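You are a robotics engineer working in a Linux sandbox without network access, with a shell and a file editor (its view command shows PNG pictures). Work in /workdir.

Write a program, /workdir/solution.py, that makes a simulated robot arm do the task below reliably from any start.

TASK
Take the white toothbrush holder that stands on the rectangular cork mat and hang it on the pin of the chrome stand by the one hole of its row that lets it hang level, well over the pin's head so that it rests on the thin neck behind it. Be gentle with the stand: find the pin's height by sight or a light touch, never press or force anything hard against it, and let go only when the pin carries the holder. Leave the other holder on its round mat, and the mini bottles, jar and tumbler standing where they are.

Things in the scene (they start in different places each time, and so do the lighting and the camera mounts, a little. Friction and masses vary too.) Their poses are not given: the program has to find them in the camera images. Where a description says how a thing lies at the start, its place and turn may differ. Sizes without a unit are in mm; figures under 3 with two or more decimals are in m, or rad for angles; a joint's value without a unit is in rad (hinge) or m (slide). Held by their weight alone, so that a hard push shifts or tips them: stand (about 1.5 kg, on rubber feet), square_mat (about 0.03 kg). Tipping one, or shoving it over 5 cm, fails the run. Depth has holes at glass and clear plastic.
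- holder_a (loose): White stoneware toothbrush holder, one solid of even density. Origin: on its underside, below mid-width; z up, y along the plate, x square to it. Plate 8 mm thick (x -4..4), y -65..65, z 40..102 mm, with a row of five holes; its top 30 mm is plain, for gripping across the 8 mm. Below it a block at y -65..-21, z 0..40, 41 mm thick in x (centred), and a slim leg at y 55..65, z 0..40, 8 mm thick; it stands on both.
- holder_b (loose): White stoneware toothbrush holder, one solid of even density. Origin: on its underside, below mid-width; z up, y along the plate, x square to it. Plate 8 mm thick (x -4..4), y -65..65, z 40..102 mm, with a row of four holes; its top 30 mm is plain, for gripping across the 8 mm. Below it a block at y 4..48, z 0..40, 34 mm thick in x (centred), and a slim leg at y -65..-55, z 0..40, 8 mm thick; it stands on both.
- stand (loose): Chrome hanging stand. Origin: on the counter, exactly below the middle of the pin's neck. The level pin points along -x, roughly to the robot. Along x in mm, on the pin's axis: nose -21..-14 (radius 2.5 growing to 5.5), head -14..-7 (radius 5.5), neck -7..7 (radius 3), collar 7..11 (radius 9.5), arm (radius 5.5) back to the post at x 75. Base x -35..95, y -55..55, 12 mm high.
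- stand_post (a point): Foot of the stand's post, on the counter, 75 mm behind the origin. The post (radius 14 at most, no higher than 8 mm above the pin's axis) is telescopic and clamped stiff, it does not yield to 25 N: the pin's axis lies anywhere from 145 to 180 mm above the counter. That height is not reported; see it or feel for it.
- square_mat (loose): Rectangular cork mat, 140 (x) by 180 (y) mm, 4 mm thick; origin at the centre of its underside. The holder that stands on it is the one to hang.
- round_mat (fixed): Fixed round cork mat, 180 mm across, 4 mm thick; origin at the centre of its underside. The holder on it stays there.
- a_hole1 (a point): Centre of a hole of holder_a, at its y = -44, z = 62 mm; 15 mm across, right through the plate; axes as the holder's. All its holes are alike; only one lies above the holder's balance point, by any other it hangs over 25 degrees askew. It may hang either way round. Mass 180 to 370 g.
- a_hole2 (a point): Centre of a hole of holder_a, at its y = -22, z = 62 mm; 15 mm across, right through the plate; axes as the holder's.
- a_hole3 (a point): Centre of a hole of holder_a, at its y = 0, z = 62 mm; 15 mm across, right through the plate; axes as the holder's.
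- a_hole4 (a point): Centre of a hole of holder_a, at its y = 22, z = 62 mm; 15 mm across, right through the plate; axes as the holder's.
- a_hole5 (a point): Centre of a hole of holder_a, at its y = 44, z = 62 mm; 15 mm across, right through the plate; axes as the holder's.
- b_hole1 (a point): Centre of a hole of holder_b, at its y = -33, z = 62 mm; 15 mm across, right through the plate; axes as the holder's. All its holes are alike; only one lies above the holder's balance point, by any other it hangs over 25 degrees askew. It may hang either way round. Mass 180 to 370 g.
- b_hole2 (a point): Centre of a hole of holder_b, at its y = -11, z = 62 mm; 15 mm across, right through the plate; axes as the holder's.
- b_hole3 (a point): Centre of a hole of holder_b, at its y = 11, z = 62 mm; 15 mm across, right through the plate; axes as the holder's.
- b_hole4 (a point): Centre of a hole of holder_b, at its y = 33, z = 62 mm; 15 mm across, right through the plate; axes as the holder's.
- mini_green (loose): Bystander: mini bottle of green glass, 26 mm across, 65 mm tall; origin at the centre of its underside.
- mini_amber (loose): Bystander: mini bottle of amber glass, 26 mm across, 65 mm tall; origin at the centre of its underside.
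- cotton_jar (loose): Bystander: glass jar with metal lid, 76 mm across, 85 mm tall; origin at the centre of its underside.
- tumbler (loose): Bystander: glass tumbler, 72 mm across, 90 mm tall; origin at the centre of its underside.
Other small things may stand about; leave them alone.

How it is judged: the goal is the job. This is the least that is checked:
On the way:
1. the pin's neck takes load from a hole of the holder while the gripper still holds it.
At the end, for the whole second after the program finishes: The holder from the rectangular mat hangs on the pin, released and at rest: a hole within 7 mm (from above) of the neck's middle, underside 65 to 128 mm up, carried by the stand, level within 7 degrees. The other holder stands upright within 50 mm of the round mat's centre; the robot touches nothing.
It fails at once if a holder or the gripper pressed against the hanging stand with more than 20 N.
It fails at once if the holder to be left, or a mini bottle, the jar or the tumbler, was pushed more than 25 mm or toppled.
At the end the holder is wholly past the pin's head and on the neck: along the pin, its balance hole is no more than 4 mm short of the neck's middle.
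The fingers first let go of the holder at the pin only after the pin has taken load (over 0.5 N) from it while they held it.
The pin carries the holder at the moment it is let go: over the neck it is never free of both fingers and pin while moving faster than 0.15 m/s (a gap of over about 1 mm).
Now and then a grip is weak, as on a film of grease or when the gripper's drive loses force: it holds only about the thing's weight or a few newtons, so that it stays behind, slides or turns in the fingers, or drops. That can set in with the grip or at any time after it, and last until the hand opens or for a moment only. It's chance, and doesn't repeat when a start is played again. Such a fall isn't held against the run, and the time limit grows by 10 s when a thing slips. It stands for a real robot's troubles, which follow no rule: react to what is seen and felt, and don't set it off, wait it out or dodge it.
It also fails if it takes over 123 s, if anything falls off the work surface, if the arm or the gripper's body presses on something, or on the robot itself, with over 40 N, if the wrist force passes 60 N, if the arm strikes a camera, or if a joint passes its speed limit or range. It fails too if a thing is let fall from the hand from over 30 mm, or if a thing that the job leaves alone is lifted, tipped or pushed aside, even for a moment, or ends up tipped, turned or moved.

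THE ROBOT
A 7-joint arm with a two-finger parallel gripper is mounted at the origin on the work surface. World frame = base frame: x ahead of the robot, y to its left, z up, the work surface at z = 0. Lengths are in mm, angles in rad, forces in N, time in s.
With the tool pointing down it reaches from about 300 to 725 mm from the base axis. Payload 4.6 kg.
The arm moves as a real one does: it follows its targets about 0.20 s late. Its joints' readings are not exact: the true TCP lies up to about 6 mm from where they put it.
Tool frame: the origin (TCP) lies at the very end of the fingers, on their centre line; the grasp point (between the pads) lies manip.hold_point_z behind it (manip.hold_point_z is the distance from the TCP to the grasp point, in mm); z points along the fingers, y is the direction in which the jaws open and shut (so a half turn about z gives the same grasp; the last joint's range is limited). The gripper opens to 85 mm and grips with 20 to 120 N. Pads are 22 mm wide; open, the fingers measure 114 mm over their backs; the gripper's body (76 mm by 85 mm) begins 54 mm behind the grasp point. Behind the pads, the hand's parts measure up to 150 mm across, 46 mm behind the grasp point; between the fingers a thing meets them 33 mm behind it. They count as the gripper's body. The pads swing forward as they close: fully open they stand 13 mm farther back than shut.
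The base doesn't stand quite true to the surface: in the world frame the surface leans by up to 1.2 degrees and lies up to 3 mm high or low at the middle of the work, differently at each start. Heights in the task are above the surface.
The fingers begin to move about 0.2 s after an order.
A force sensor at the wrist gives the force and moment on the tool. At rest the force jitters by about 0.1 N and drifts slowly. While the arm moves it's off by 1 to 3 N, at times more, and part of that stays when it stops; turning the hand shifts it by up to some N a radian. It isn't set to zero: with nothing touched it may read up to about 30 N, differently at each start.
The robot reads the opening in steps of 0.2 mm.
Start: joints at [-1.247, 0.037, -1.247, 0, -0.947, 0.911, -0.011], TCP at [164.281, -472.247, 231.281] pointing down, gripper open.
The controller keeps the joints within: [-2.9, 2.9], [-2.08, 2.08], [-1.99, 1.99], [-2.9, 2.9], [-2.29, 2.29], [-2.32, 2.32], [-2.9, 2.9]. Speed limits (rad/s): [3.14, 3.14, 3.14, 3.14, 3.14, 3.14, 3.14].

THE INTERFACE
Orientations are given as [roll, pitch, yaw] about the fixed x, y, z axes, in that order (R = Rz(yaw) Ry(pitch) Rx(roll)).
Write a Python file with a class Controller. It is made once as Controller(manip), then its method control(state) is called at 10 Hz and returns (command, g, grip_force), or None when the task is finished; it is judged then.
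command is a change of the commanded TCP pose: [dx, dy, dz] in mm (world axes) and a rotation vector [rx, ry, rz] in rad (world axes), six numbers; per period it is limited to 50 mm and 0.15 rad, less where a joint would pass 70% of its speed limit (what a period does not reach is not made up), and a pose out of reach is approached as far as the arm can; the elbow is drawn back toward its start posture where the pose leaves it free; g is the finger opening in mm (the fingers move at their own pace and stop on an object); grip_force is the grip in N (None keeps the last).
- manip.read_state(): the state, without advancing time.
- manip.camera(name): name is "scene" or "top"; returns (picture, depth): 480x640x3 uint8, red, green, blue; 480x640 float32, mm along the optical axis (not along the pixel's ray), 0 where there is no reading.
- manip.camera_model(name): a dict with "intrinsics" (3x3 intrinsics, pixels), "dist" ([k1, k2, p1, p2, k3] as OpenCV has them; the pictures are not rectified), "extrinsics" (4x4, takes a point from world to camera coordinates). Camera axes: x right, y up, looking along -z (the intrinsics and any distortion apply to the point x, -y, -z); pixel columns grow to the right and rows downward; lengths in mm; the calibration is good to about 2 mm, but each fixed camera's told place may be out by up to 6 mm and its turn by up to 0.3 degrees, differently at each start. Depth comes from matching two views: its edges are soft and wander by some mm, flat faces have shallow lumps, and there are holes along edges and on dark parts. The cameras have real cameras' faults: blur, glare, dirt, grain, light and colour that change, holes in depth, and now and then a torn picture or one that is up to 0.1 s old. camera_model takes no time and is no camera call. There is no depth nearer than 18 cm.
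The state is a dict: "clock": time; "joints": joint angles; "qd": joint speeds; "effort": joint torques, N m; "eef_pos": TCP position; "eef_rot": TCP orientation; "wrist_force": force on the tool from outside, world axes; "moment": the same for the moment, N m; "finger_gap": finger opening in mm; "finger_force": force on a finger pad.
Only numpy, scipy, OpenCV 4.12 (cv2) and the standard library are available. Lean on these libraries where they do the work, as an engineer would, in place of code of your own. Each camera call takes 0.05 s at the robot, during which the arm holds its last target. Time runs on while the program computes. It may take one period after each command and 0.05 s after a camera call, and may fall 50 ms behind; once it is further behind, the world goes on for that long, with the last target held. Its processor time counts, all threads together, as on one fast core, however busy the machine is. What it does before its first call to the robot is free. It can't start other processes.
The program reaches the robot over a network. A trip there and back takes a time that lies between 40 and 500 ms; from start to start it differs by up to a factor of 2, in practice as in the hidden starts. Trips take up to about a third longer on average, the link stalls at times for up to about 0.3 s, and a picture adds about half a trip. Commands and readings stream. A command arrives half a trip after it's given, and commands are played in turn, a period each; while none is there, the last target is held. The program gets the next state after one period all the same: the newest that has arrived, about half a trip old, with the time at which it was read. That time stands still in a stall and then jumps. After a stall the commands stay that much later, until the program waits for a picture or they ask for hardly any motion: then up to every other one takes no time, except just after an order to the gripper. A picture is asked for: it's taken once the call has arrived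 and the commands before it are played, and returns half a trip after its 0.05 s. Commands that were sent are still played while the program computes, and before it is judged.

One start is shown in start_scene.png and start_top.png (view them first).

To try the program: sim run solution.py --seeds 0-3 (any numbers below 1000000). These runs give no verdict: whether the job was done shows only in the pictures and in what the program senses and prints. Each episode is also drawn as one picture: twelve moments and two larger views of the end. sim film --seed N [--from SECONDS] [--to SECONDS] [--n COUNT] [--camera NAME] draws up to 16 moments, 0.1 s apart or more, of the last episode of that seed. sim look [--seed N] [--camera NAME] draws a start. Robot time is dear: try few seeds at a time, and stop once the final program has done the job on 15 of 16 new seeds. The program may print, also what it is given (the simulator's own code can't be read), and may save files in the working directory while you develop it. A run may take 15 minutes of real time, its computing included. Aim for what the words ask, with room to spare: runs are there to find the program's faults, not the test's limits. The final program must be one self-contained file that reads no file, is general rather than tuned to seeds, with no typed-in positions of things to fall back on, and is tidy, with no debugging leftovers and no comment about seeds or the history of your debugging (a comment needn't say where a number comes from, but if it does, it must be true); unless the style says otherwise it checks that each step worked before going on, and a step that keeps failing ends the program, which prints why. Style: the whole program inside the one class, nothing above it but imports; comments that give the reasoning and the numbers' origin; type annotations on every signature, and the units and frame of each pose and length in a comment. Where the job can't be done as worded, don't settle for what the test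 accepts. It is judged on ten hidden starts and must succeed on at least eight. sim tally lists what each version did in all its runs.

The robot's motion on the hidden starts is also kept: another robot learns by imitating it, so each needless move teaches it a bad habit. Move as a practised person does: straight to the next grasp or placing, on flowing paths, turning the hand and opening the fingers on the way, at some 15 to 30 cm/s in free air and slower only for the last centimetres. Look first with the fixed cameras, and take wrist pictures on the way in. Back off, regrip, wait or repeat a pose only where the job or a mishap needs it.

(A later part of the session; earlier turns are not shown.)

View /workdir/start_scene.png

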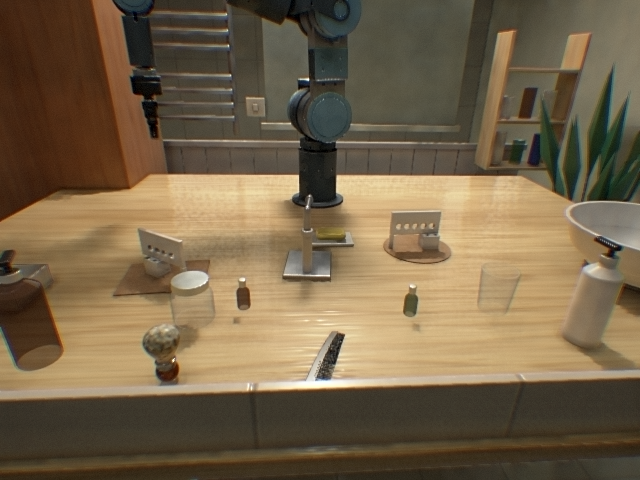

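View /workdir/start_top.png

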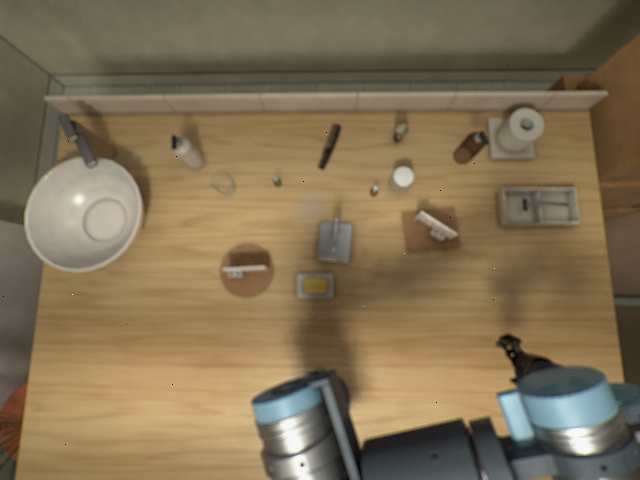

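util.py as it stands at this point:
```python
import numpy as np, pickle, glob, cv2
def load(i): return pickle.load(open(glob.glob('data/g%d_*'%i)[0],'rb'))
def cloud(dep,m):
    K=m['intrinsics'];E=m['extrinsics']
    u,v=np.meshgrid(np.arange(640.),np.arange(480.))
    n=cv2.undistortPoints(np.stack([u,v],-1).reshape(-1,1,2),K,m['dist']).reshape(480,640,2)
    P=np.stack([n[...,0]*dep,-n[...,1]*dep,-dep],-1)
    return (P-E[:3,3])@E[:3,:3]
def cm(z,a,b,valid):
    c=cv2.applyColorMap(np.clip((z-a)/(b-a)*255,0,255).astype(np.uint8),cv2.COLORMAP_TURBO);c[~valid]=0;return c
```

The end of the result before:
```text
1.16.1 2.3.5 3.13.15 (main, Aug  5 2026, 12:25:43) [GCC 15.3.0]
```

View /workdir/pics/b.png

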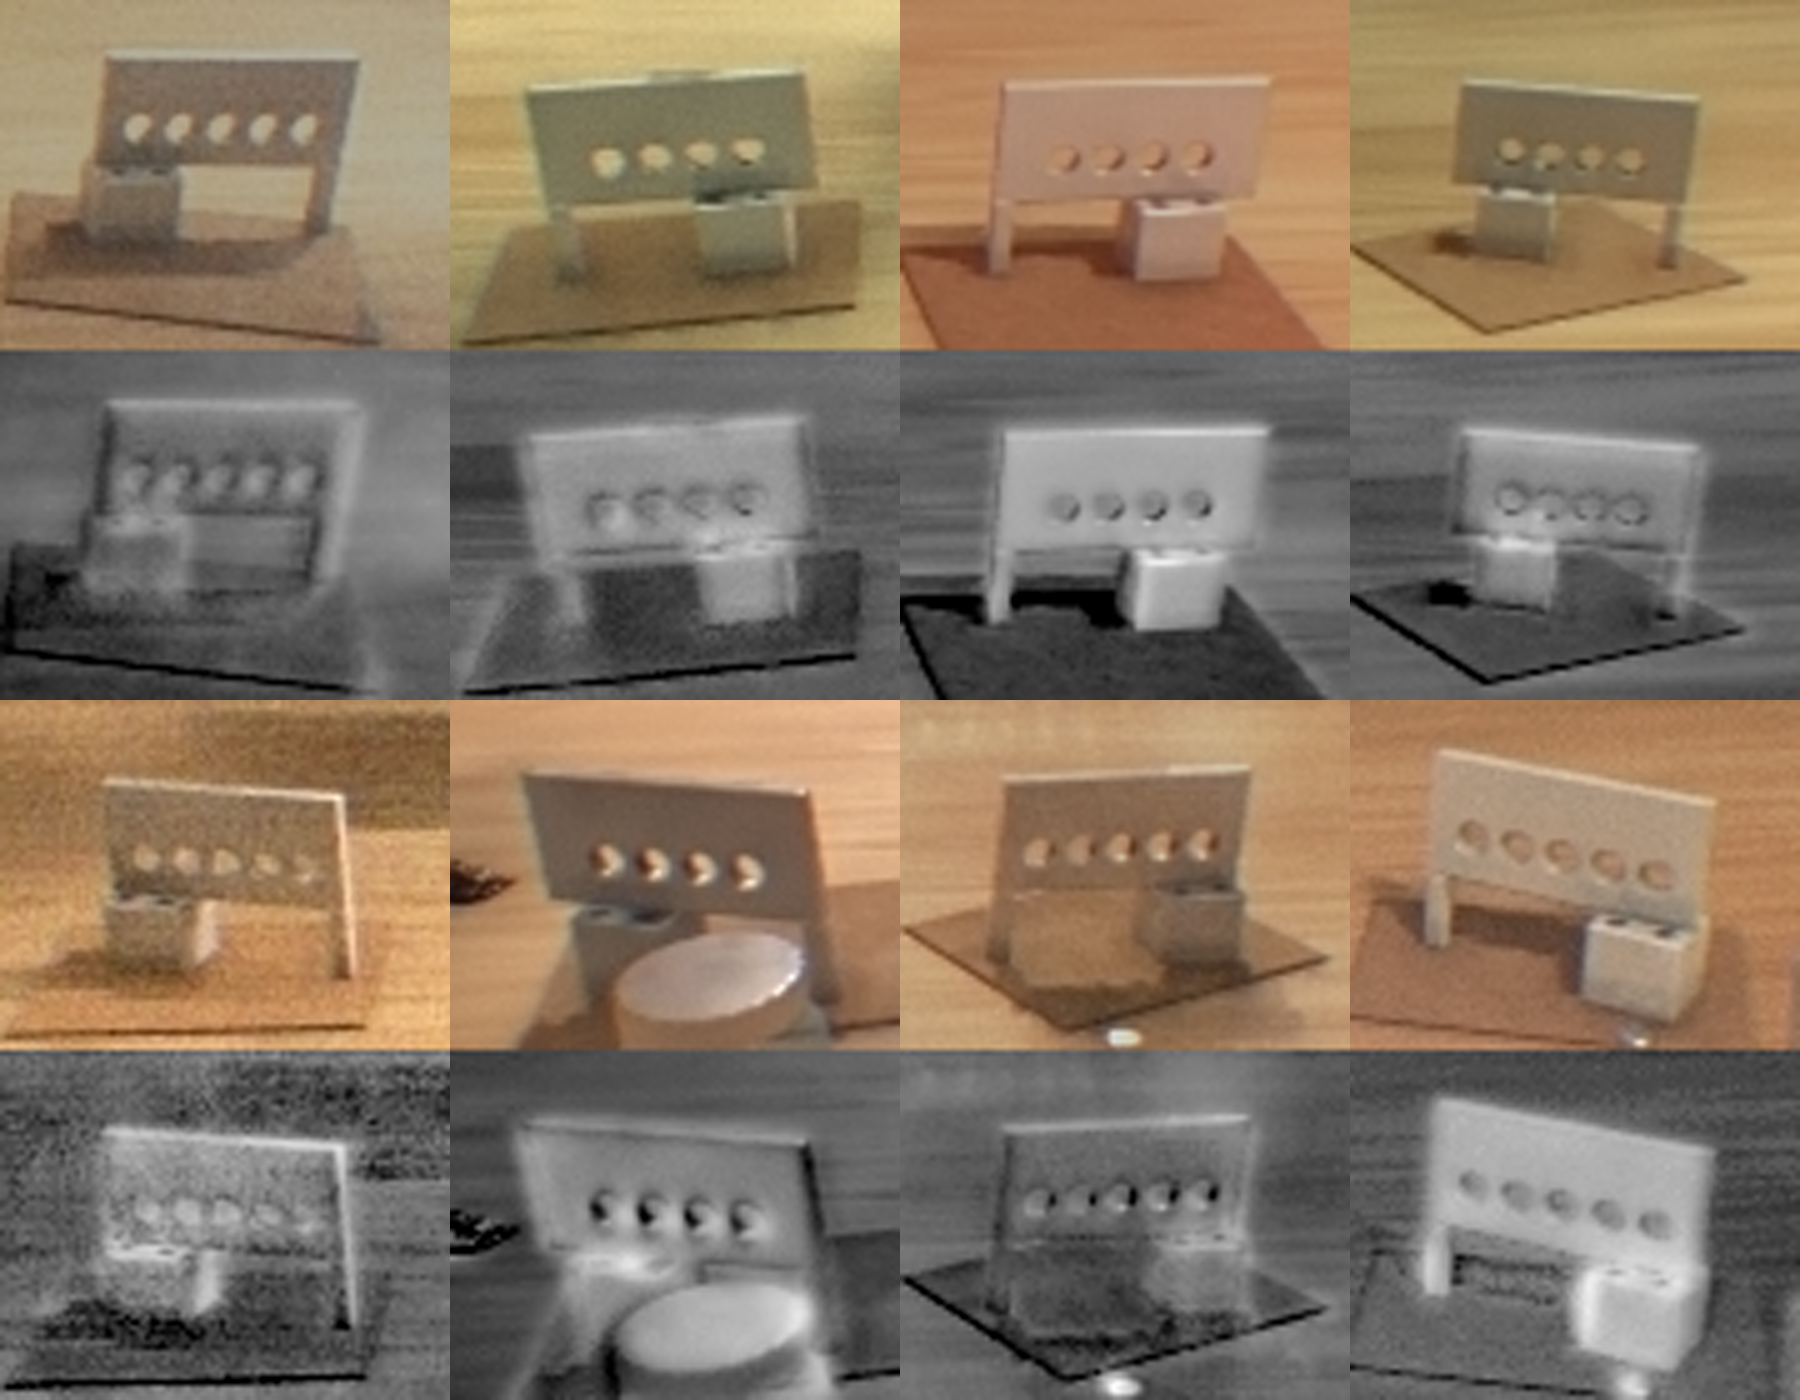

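```bash
cd /workdir; cat > per.py <<'E'
from collections.abc import Callable, Generator
from types import SimpleNamespace
from typing import Any

import cv2
import numpy as np
from scipy.optimize import least_squares
from scipy.spatial.transform import Rotation


class Controller:
    HOLDERS = {
        "a": SimpleNamespace(holes=(-44, -22, 0, 22, 44), balance=-22, block=(-65, -21), half=20.5, leg=(55, 65)),
        "b": SimpleNamespace(holes=(-33, -11, 11, 33), balance=11, block=(4, 48), half=17.0, leg=(-65, -55)),
    }
    GRID_LOW = np.array([200.0, -560.0])
    GRID_SHAPE = (160, 280)
    CELL = 4.0
    SD = dict(r1=11.0,r2=8.0,z0=100,z1=112,inset=0,bz=12,db=0)

    def __init__(self, manip: Any) -> None:
        self.manip = manip
        cv2.setNumThreads(1)
        self.cameras = {}
        for name in ("scene", "top"):
            model = manip.camera_model(name)
            K, dist = np.array(model["intrinsics"], float), np.array(model["dist"], float)
            pixels = np.mgrid[:480, :640][::-1].reshape(2, -1).T.astype(np.float32)
            rays = cv2.undistortPoints(pixels[:, None], K, dist).reshape(480, 640, 2)
            self.cameras[name] = SimpleNamespace(
                K=K, dist=dist, rays=np.dstack([rays, np.ones((480, 640), np.float32)]),
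                pose=np.linalg.inv(np.diag([1, -1, -1, 1]) @ model["extrinsics"]))

    @staticmethod
    def _matrix(pose):
        T = np.eye(4)
        T[:3, :3] = Rotation.from_euler("xyz", pose[3:6]).as_matrix()
        T[:3, 3] = pose[:3]
        return T

    @staticmethod
    def _apply(T, points):
        return points @ T[:3, :3].T + T[:3, 3]

    @staticmethod
    def _box(xs, ys, zs):
        return np.array([(x, y, z) for x in xs for y in ys for z in zs], float)

    @staticmethod
    def _rings(axis, centre, profile):
        turn = np.linspace(0, 2 * np.pi, 24, endpoint=False)
        return np.vstack([np.insert(r * np.c_[np.cos(turn), np.sin(turn)], axis, s, axis=1) for s, r in profile]) + centre

    def _project(self, name, points):
        camera = self.cameras[name]
        local = (points - camera.pose[:3, 3]) @ camera.pose[:3, :3]
        pixels = cv2.projectPoints(local, np.zeros(3), np.zeros(3), camera.K, camera.dist)[0]
        return pixels[:, 0], local[:, 2]

    @staticmethod
    def _sample(image, pixels, mode=cv2.INTER_LINEAR):
        return cv2.remap(image, np.atleast_3d(pixels.T).T.astype(np.float32) if False else pixels.astype(np.float32), None, mode, borderMode=cv2.BORDER_REPLICATE)

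    def _look(self, name):
        picture, depth = self.manip.camera(name)
        return SimpleNamespace(name=name, picture=np.sqrt(picture.astype(np.float32) / picture.mean(dtype=np.float32)), depth=depth)

    def _cloud(self, view, step=1):
        camera, depth = self.cameras[view.name], view.depth[::step, ::step]
        return self._apply(camera.pose, camera.rays[::step, ::step][depth > 0] * depth[depth > 0, None])

    def _level(self, view):
        points = self._cloud(view, 3)
        points = points[(abs(points[:, 0] - 560) < 240) & (abs(points[:, 1]) < 420) & (abs(points[:, 2]) < 30)]
        A = np.c_[points[:, :2] - [520, 0], np.ones(len(points))]
        keep = np.ones(len(points), bool)
        for _ in range(6):
            plane = np.linalg.lstsq(A[keep], points[keep, 2], rcond=None)[0]
            error = abs(A @ plane - points[:, 2])
            keep = error < 3 * np.median(error)
        T = self._matrix(np.array([520, 0, plane[2], plane[1], -plane[0], 0])) @ self._matrix(np.array([-520., 0, 0, 0, 0, 0]))
        camera = self.cameras[view.name]
        camera.pose = np.linalg.inv(T) @ camera.pose
        return T

    def _occupancy(self, points, low, high):
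        points = points[(points[:, 2] > low) & (points[:, 2] < high)]
        edges = [self.GRID_LOW[i] + self.CELL * (np.arange(self.GRID_SHAPE[i] + 1) - 0.5) for i in (0, 1)]
        return (np.histogram2d(points[:, 0], points[:, 1], edges)[0] > 0).astype(np.float32)

    def _match(self, layers, template, yaws, reach):
        x, y = np.mgrid[-reach:reach + 1, -reach:reach + 1] * self.CELL
        scores = []
        for yaw in yaws:
            c, s = np.cos(yaw), np.sin(yaw)
            kernels = template(c * x + s * y, c * y - s * x)
            scores.append(sum(cv2.filter2D(layer, -1, kernel.astype(np.float32), borderType=cv2.BORDER_CONSTANT) for layer, kernel in zip(layers, kernels)))
        return np.max(scores, 0), yaws[np.argmax(scores, 0)]

    def _patch(self, x, y, half_x, half_y):
        return np.clip(0.5 + np.minimum(half_x - abs(x), half_y - abs(y)) / self.CELL, 0, 1)

    def _bar(self, x, y, half_x, half_y):
        core = self._patch(x, y, half_x, half_y)
        rim = self._patch(x, y, half_x + 24, half_y + 30) - self._patch(x, y, half_x + 4, half_y + 10)
        return (core - 0.6 * rim) / core.sum()

    def _peak(self, score, yaw):
        cell = np.unravel_index(np.argmax(score), score.shape)
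        return np.r_[self.GRID_LOW + self.CELL * np.array(cell), 0, 0, 0, yaw[cell]], score[cell]

    def _find_holders(self, points):
        layer = self._occupancy(points, 72, 112)
        score, yaw = self._match([layer], lambda x, y: [self._bar(x, y, 7, 65)], np.radians(np.arange(-90, 90, 5)), 24)
        found = []
        for _ in range(3):
            pose, value = self._peak(score, yaw)
            found.append((pose, value))
            cv2.circle(score, np.rint((pose[:2] - self.GRID_LOW) / self.CELL).astype(int)[::-1], 30, -1, -1)
        return found

    def _find_stand(self, points):
        layers = [self._occupancy(points, 138, 195), self._occupancy(points, 9, 16)]
        def template(x, y):
            base = self._patch(x, y, 65, 55)
            rim = self._patch(x, y, 80, 70) - base
            return [self._bar(x, y, 52, 7), base / base.sum() - rim / rim.sum()]
        pose, value = self._peak(*self._match(layers, template, np.radians(np.arange(-60, 61, 4)), 27))
        pose[:2] -= 30 * np.array([np.cos(pose[5]), np.sin(pose[5])])
        local = self._apply(np.linalg.inv(self._matrix(pose)), points)
        arm = local[(abs(local[:, 0] - 25) < 35) & (abs(local[:, 1]) < 20) & (abs(local[:, 2] - 165) < 35)]
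        pose[2] = np.percentile(arm[:, 2], 65) - 3
        return pose, value

    def _mat_scores(self, views, centre):
        x, y = np.mgrid[-45:46, -45:46] * self.CELL
        ground = np.c_[x.ravel() + centre[0], y.ravel() + centre[1], np.full(x.size, 4.0)]
        result = np.zeros(2)
        for view in views:
            pixels, distance = self._project(view.name, ground)
            pixels = pixels.reshape(*x.shape, 2)
            flat = cv2.GaussianBlur(np.log(self._sample(view.picture, pixels).mean(2) + 0.05), None, 0.8)
            clear = abs(self._sample(view.depth, pixels, cv2.INTER_NEAREST) - distance.reshape(x.shape)) < 35
            gx, gy = np.gradient(flat)
            scale = clear / np.sqrt(gx ** 2 + gy ** 2 + 0.012 ** 2)
            layers = [(gx * scale).astype(np.float32), (gy * scale).astype(np.float32)]
            xx, yy = np.mgrid[-30:31, -30:31] * self.CELL
            def rim(mask):
                dx, dy = np.gradient(mask)
                return [-dx / np.hypot(dx, dy).sum(), -dy / np.hypot(dx, dy).sum()]
            box = self._match(layers, lambda x, y: rim(self._patch(x, y, 70, 90)), np.radians(np.arange(0, 180, 5)), 30)[0]
            disc = self._match(layers, lambda x, y: rim(self._patch(np.hypot(x, y), 0, 90, 90)), np.zeros(1), 30)[0]
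            near = np.hypot(x, y) < 60
            print('   mat',view.name,box[near].max().round(2), disc[near].max().round(2))
            result += box[near].max(), disc[near].max()
        return result

    def _outline(self, view, parts, solids):
        """samples as weights on vertices"""
        vertices = np.vstack(parts)
        pixels = self._project(view.name, vertices)[0]
        first = np.cumsum([0] + [len(part) for part in parts])
        hulls = [start + cv2.convexHull(pixels[start:end].astype(np.float32), returnPoints=False)[:, 0] for start, end in zip(first, first[1:])]
        rows = []
        for k, hull in enumerate(hulls):
            after = np.roll(hull, -1)
            side = pixels[after] - pixels[hull]
            length = np.hypot(*side.T) + 1e-9
            at = np.interp(np.arange(0.5, length.sum(), 1.3), np.r_[0, np.cumsum(length)], np.arange(len(hull) + 1))
            i, t = at.astype(int), at % 1
            row = np.c_[hull[i], after[i], t, side[i, 1] / length[i], -side[i, 0] / length[i]]
            spot = pixels[hull[i]] + t[:, None] * side[i] + 0.5 * row[:, 3:]
            for other in hulls[:min(k, solids)] + hulls[k + 1:solids]:
                edge = pixels[np.roll(other, -1)] - pixels[other]
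                offset = spot[:, None] - pixels[other]
                outside = ((offset[..., 0] * edge[:, 1] - offset[..., 1] * edge[:, 0]) > 0.5 * np.hypot(*edge.T)).any(1)
                row, spot = row[outside], spot[outside]
            rows.append(row)
        rows = np.vstack(rows)
        i, j, t = rows[:, 0].astype(int), rows[:, 1].astype(int), rows[:, 2:3]
        return (lambda v: v[i] * (1 - t) + v[j] * t), rows[:, 3:]

    def _edges(self, view, pixels, normals, reach):
        steps = np.arange(-reach - 0.5, reach + 0.51, 0.25)
        line = pixels[:, None] + steps[:, None] * normals[:, None]
        tangent = normals[:, None, ::-1] * [1, -1]
        profile = sum(self._sample(view.picture, line + k * tangent, cv2.INTER_CUBIC) for k in (-0.7, 0.7)) / 2
        strength = np.linalg.norm(profile[:, 4:] - profile[:, :-4], axis=2)
        steps = steps[2:-2]
        peak = np.pad((strength[:, 1:-1] >= strength[:, 2:]) & (strength[:, 1:-1] >= strength[:, :-2]), ((0, 0), (1, 1)))
        merit = peak * strength * np.exp(-0.7 * (steps / reach) ** 2)
        best = merit.argmax(1)
        rows = np.arange(len(best))
        a, b, c = (strength[rows, np.clip(best + k, 0, len(steps) - 1)] for k in (-1, 0, 1))
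        shift = steps[best] + 0.125 * np.clip((a - c) / np.minimum(a - 2 * b + c, -1e-9), -1, 1)
        b = b * peak[rows, best]
        return shift, b / np.hypot(b, 0.07)

    def _fit(self, view, model, guess, spread, reaches=(5, 4, 3, 2, 1.5, 1.5)):
        camera = self.cameras[view.name]
        pose = guess.copy()
        for reach in reaches:
            parts, solids, probes, facing = model(pose)
            pick, normals = self._outline(view, parts, solids)
            pixels, distance = self._project(view.name, pick(np.vstack(parts)))
            shift, weight = self._edges(view, pixels, normals, reach)
            seen = self._sample(view.depth, pixels[None], cv2.INTER_NEAREST)[0]
            visible = (seen == 0) | (seen > distance - 30)
            weight *= visible
            spots, distance = self._project(view.name, probes)
            spots = np.rint(spots)[None]
            seen = self._sample(view.depth, spots, cv2.INTER_NEAREST)[0]
            surface = self._apply(camera.pose, self._sample(camera.rays, spots, cv2.INTER_NEAREST)[0] * seen[:, None])
            valid = abs(seen - distance) < 8 * reach + 5

            def predict(p):
                parts, _, probes, _ = model(p)
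                return np.r_[(self._project(view.name, pick(np.vstack(parts)))[0] * normals).sum(1), probes @ facing]

            now = predict(pose)
            J = np.array([(predict(pose + 1e-3 * d) - now) * 1e3 for d in np.diag(spread)]).T
            error = np.r_[shift, (surface - probes) @ facing]
            gain = np.r_[weight / (0.3 * reach), valid / (1.5 * reach)]
            prior = (pose - guess) / spread
            step = np.zeros(len(pose))
            for _ in range(8):
                w = gain ** 2 / (1 + (gain * (J @ step - error)) ** 2)
                step = np.linalg.solve(J.T @ (w[:, None] * J) + 4 * np.eye(len(pose)), J.T @ (w * error) - 4 * prior)
            pose = pose + step * spread
        left = J @ step - error
        self.dbg = (pixels, normals, shift, weight, spots[0][valid])
        return SimpleNamespace(pose=pose, support=np.sum(weight * np.exp(-(left[:len(shift)] / 0.6) ** 2)) / max(visible.sum(), 1),
                               solid=np.mean(valid & (abs(left[len(shift):]) < 5)), dres=np.median(left[len(shift):][valid]) if valid.any() else 0)

    def _holder_model(self, kind, near):
        shape = self.HOLDERS[kind]
        side = np.sign(self._apply(np.linalg.inv(self._matrix(near)), self.cameras["scene"].pose[:3, 3])[0])
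        face = [4 * side]
        parts = [self._box(face, (-65, 65), (40, 102)), self._box(face, shape.leg, (0, 40)),
                 self._box([shape.half * side], shape.block, (0, 40))]
        parts += [self._rings(0, [0, y, 62], [(4 * side, 7.5)]) for y in shape.holes]
        probes = self._box(face, [y for y in range(-56, 57, 4)], (76, 82, 88, 94))
        def model(pose):
            T = self._matrix(pose)
            return [self._apply(T, part) for part in parts], 0, self._apply(T, probes), T[:3, 0]
        return model

    def _stand_model(self, near):
        D = self.SD
        post = np.array([75.0, 0, 0])
        dome = [(D['r2'] * np.sin(a), D['r2'] * np.cos(a)) for a in np.linspace(0, 1.4, 5)]
        origin = np.zeros(3)
        pin = [self._rings(0, origin, profile) for profile in ([(-21, 2.5), (-14, 5.5), (-7, 5.5)], [(-7, 3), (7, 3)], [(7, 9.5), (11, 9.5)], [(11, 5.5), (75, 5.5)])]
        pin.append(self._rings(2, post, [(-75, D['r2'])] + dome))
        foot = [self._rings(2, post, [(12, D['r1']), (D['z0'], D['r1'])]), self._rings(2, post, [(D['z0'], 14), (D['z1'], 14)]),
                self._box((-35+D['inset'], 95-D['inset']), (-55+D['inset'], 55-D['inset']), [D['bz']])]
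        facing = (self.cameras["scene"].pose[:3, 3] - self._apply(self._matrix(near), post)) * [1, 1, 0]
        facing /= np.linalg.norm(facing)
        probes = self._box([75], [0], np.arange(30, 96, 1.5))
        def model(pose):
            T = self._matrix(pose)
            G = self._matrix(pose * [1, 1, 0, 1, 1, 1])
            return [self._apply(T, part) for part in pin] + [self._apply(G, part) for part in foot], 7, self._apply(G, probes) + (D['r1']+D['db']) * facing, facing
        return model

    def _misfit(self, view, kind, pose):
        camera, shape = self.cameras[view.name], self.HOLDERS[kind]
        T = self._matrix(pose)
        corners = self._project(view.name, self._apply(T, self._box((-25, 25), (-70, 70), (0, 50))))[0]
        (u0, v0), (u1, v1) = np.clip([corners.min(0), corners.max(0) + 1], 0, [640, 480]).astype(int)
        depth = view.depth[v0:v1, u0:u1]
        rays = camera.rays[v0:v1, u0:u1][depth > 0] @ camera.pose[:3, :3].T
        expected = (3 - camera.pose[2, 3]) / rays[:, 2]
        eye, rays = self._apply(np.linalg.inv(T), camera.pose[:3, 3]), rays @ T[:3, :3]
        for box in (((-4, 4), (-65, 65), (40, 102)), ((-4, 4), shape.leg, (0, 40)), ((-shape.half, shape.half), shape.block, (0, 40))):
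            hits = (np.array(box).T - eye)[:, None] / rays
            enter, leave = hits.min(0).max(1), hits.max(0).min(1)
            expected = np.where(enter < leave, np.minimum(enter, expected), expected)
        return np.minimum(abs(expected - depth[depth > 0]), 25).mean()
E
cat > t1.py <<'E'
from util import *
import sys,time,importlib
C=importlib.import_module('per').Controller
class M:
    def __init__(s,d,k=0): s.d=d;s.k=k
    def camera_model(s,n): return s.d[n+'_m']
    def camera(s,n): return s.d[n][s.k]
def overlay(c,im,w=45,h=55,z=5):
    px,n,sh,wt,sp=c.dbg
    u,v=((px.min(0)+px.max(0))/2).astype(int)
    a=cv2.getRectSubPix(im,(2*w+1,2*h+1),(float(u),float(v)))[...,::-1].astype(float);a=np.clip(a*130/a.mean(),0,255).astype(np.uint8)
    a=cv2.resize(a,None,fx=z,fy=z,interpolation=cv2.INTER_CUBIC)
    f=lambda p:tuple(np.rint((p-[u-w,v-h]+.5)*z-.5).astype(int))
    for p,nn,s,ww in zip(px,n,sh,wt):
        cv2.circle(a,f(p),1,(0,255,0) if ww>.4 else (0,0,255),-1)
    for p in sp: cv2.circle(a,f(p),0,(255,0,0),-1)
    return a
np.set_printoptions(precision=3,suppress=True,linewidth=150)
if __name__=='__main__':
  A=[];B=[]
  for i in range(8):
    d=load(i);c=C(M(d));t=time.process_time()
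    vs=[c._look('scene'),c._look('top')]
    for v in vs:c._level(v)
    pts=np.vstack([c._cloud(v) for v in vs])
    hs=c._find_holders(pts);st,val=c._find_stand(pts)
    print(i,'stand',st,val,time.process_time()-t)
    f=c._fit(vs[0],c._stand_model(st),st,np.array([8,8,8,1e-4,1e-4,.1]));print('  ',f);A.append(overlay(c,d['scene'][0][0]))
    print('  ',[(h[0][[0,1,5]],h[1]) for h in hs])
    ms=[c._mat_scores(vs,h[0]) for h in hs[:2]]
    p=hs[int(np.argmax([m[0]-m[1] for m in ms]))][0];p[2]=4
    best=None
    for kind in 'ab':
        for fl in(0,np.pi):
            g=p+[0,0,0,0,0,fl]
            f=c._fit(vs[0],c._holder_model(kind,g),g,np.array([8,8,2,1e-4,1e-4,.1]))
            mf=[c._misfit(vs[0],kind,f.pose),c._misfit(vs[1],kind,g)]
            print('    ',kind,f.pose,'%.2f %.2f %.2f'%(f.support,f.solid,f.dres),np.array(mf))
            if best is None or f.support>best[0]: best=(f.support,overlay(c,d['scene'][0][0],h=40))
    B.append(best[1]);print(time.process_time()-t)
  for n,t in(('a',A),('b',B)):cv2.imwrite(f'pics/{n}.png',np.vstack([np.hstack(t[:4]),np.hstack(t[4:])]))
E
export OMP_NUM_THREADS=1 OPENBLAS_NUM_THREADS=1; python3 t1.py
```

View /workdir/pics/a.png

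View /workdir/pics/b.png

```text
0 stand [530.292 -12.175 144.868   0.      0.      0.14 ] 1.4003913 0.41192885199999996
   namespace(pose=array([529.994, -16.384, 147.841,  -0.   ,   0.   ,   0.188]), support=np.float64(0.5652819126737468), solid=np.float64(0.8863636363636364), dres=np.float64(3.9698400125860385))
   [(array([416.   , 344.   ,  -0.087]), np.float32(0.68202364)), (array([ 408.   , -220.   ,    0.262]), np.float32(0.6708523)), (array([792.   , 360.   ,  -0.785]), np.float32(0.20887631))]
   mat scene 0.64 0.37
   mat top 0.73 0.38
   mat scene 0.58 0.81
   mat top 0.56 0.81
     a [413.431 344.664   2.604  -0.      0.     -0.073] 0.56 0.96 0.15 [6.164 8.343]
     a [413.457 344.651   3.049   0.     -0.      3.069] 0.55 0.97 -0.14 [12.711 12.605]
     b [413.487 344.759   2.223  -0.      0.     -0.069] 0.50 0.95 0.16 [13.01  11.962]
     b [413.52  344.892   2.357   0.     -0.      3.069] 0.48 0.94 -0.18 [8.727 9.768]
0.8411983770000001
1 stand [619.162  68.269 169.726   0.      0.     -0.279] 1.3310995 0.3774252640000002
   namespace(pose=array([616.533,  61.934, 169.188,  -0.   ,  -0.   ,  -0.254]), support=np.float64(0.6743791188728588), solid=np.float64(1.0), dres=np.float64(1.9135493628991895))
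   [(array([ 404.   , -360.   ,    0.175]), np.float32(0.71559155)), (array([448.   , 260.   ,  -0.524]), np.float32(0.6204803)), (array([684.   ,  48.   ,   1.047]), np.float32(0.24584626))]
   mat scene 0.75 0.52
   mat top 0.8 0.58
   mat scene 0.68 0.75
   mat top 0.67 0.84
     a [ 402.868 -362.087    1.746   -0.       0.       0.126] 0.47 0.97 0.06 [11.619  9.558]
     a [ 402.805 -361.973    1.73     0.      -0.       3.265] 0.48 0.97 -0.09 [6.788 7.812]
     b [ 402.634 -361.794    1.92     0.       0.       0.122] 0.61 0.99 0.04 [4.865 7.545]
     b [ 402.702 -362.002    1.831    0.      -0.       3.267] 0.58 0.98 -0.08 [12.527  8.98 ]
0.8203197740000001
2 stand [611.809  25.739 146.18    0.      0.      0.349] 1.402152 0.35220768400000013
   namespace(pose=array([609.758,  28.01 , 147.181,  -0.   ,   0.   ,   0.325]), support=np.float64(0.6813665326612481), solid=np.float64(0.7954545454545454), dres=np.float64(3.2794565433138354))
   [(array([ 504.   , -348.   ,   -0.698]), np.float32(0.7554807)), (array([508., 240.,   0.]), np.float32(0.6649123)), (array([808.  , 396.  ,  -0.96]), np.float32(0.2903121))]
   mat scene 0.43 0.61
   mat top 0.57 0.91
   mat scene 0.79 0.39
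   mat top 0.88 0.66
     a [504.16  239.378   1.882   0.      0.     -0.048] 0.40 0.95 0.23 [12.026 11.603]
     a [503.878 242.185   2.076  -0.     -0.      3.105] 0.47 0.98 0.06 [8.844 9.02 ]
     b [503.859 242.344   5.556  -0.     -0.     -0.033] 0.61 0.97 0.07 [6.185 7.451]
     b [504.127 239.417   2.204  -0.     -0.      3.092] 0.46 0.96 -0.19 [13.413 10.963]
0.80278888
3 stand [652.594  72.202 156.819   0.      0.     -0.419] 1.5301523 0.37503870500000014
   namespace(pose=array([650.598,  74.05 , 158.449,   0.   ,   0.   ,  -0.406]), support=np.float64(0.68272654188735), solid=np.float64(0.8636363636363636), dres=np.float64(3.1441818495501863))
   [(array([320.   , 352.   ,  -0.436]), np.float32(0.70889634)), (array([ 612., -160.,    0.]), np.float32(0.61008775)), (array([800.   , 488.   ,   0.611]), np.float32(0.19498499))]
   mat scene 0.74 0.35
   mat top 0.78 0.47
   mat scene 0.51 0.69
   mat top 0.55 0.82
     a [316.511 354.707   2.712   0.      0.     -0.443] 0.56 0.87 0.07 [8.185 7.366]
     a [316.539 354.689   2.562  -0.     -0.      2.697] 0.50 0.90 -0.05 [11.751  7.819]
     b [316.597 354.579   2.826   0.      0.     -0.437] 0.58 0.87 0.12 [12.431  7.378]
     b [316.435 354.556   2.924  -0.     -0.      2.707] 0.68 0.88 -0.05 [5.906 6.651]
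0.8166742949999999
4 stand [562.073  98.093 164.276   0.      0.     -0.07 ] 1.4795017 0.36501489999999936
   namespace(pose=array([561.929,  94.21 , 164.719,  -0.   ,   0.   ,   0.012]), support=np.float64(0.6429827756487426), solid=np.float64(0.9318181818181818), dres=np.float64(2.837999563475771))
   [(array([ 356.   , -324.   ,   -0.262]), np.float32(0.8728838)), (array([444.   , 404.   ,   0.262]), np.float32(0.82427657)), (array([824.   , 424.   ,   1.134]), np.float32(0.20817249))]
   mat scene 0.61 0.36
   mat top 0.76 0.38
   mat scene 0.46 0.65
   mat top 0.49 0.7
     a [ 356.369 -324.157    1.929    0.       0.      -0.237] 0.69 0.99 0.03 [5.477 7.511]
     a [ 356.264 -324.208    1.953   -0.      -0.       2.898] 0.61 0.99 -0.13 [11.646  9.876]
     b [ 356.234 -324.379    1.984    0.       0.      -0.242] 0.51 0.99 0.10 [12.379  9.325]
     b [ 356.306 -324.138    1.876   -0.      -0.       2.902] 0.62 0.99 -0.14 [7.934 7.813]
0.793931755
5 stand [626.    120.    168.059   0.      0.      0.   ] 1.525582 0.3671969690000001
   namespace(pose=array([627.658, 121.422, 169.759,  -0.   ,   0.   ,  -0.013]), support=np.float64(0.6037067475746305), solid=np.float64(0.8636363636363636), dres=np.float64(3.419558227809687))
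   [(array([392.  , 252.  ,   0.96]), np.float32(0.83747244)), (array([ 572.   , -364.   ,   -0.262]), np.float32(0.81687707)), (array([688.   , 128.   ,   1.047]), np.float32(0.20491181))]
   mat scene 0.44 0.59
   mat top 0.53 0.84
   mat scene 0.6 0.33
   mat top 0.66 0.38
     a [ 574.343 -360.918    3.804    0.       0.      -0.271] 0.43 1.00 -0.06 [12.59  7.59]
     a [ 576.038 -355.307    3.864   -0.      -0.       2.868] 0.48 0.99 0.09 [12.485  8.777]
     b [ 575.966 -355.449    4.027   -0.       0.      -0.274] 0.63 0.99 -0.13 [12.439  8.437]
     b [ 576.099 -355.039    4.062   -0.      -0.       2.869] 0.63 0.99 0.14 [9.944 6.856]
0.8035616220000001
6 stand [547.162 -32.269 164.875   0.      0.      0.279] 1.4116731 0.36962567799999935
   namespace(pose=array([546.46 , -28.772, 167.7  ,  -0.   ,  -0.   ,   0.28 ]), support=np.float64(0.6312896250715095), solid=np.float64(0.9545454545454546), dres=np.float64(1.3532440765125386))
   [(array([432.   , 264.   ,   0.087]), np.float32(0.8326271)), (array([ 600.   , -216.   ,   -1.047]), np.float32(0.77644557)), (array([596.   ,   4.   ,   1.134]), np.float32(0.17525634))]
   mat scene 0.62 0.44
   mat top 0.87 0.61
   mat scene 0.5 0.52
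   mat top 0.54 0.86
     a [431.113 265.235   3.037  -0.      0.      0.029] 0.57 1.00 -0.07 [12.703 12.738]
     a [431.042 265.247   3.196  -0.     -0.      3.178] 0.60 1.00 -0.05 [5.785 9.103]
     b [430.935 265.823   2.891   0.     -0.      0.037] 0.55 0.97 0.01 [ 8.532 10.516]
     b [430.97  265.604   2.745   0.      0.      3.174] 0.51 0.97 -0.24 [13.478 11.745]
0.8091241889999994
7 stand [597.512 -74.084 150.337   0.      0.      0.489] 1.4355954 0.3534006550000006
   namespace(pose=array([597.102, -71.632, 154.559,  -0.   ,   0.   ,   0.469]), support=np.float64(0.7453950819474899), solid=np.float64(0.7727272727272727), dres=np.float64(3.6347366085102077))
   [(array([ 404.   , -328.   ,    1.134]), np.float32(0.84684503)), (array([520.   , 228.   ,  -0.785]), np.float32(0.70560676)), (array([800.   , 392.   ,  -1.484]), np.float32(0.21453632))]
   mat scene 0.39 0.5
   mat top 0.56 0.78
   mat scene 0.64 0.35
   mat top 0.71 0.5
     a [520.384 231.011   6.037  -0.     -0.     -0.725] 0.50 0.97 0.10 [9.96  7.448]
     a [520.418 230.887   5.971   0.      0.      2.416] 0.62 0.97 -0.19 [4.663 5.566]
     b [519.568 230.043   5.932  -0.     -0.     -0.73 ] 0.41 0.97 0.18 [6.749 6.038]
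     b [520.423 231.155   6.282   0.      0.      2.417] 0.43 0.97 -0.03 [10.395  7.026]
0.8050674610000002
```

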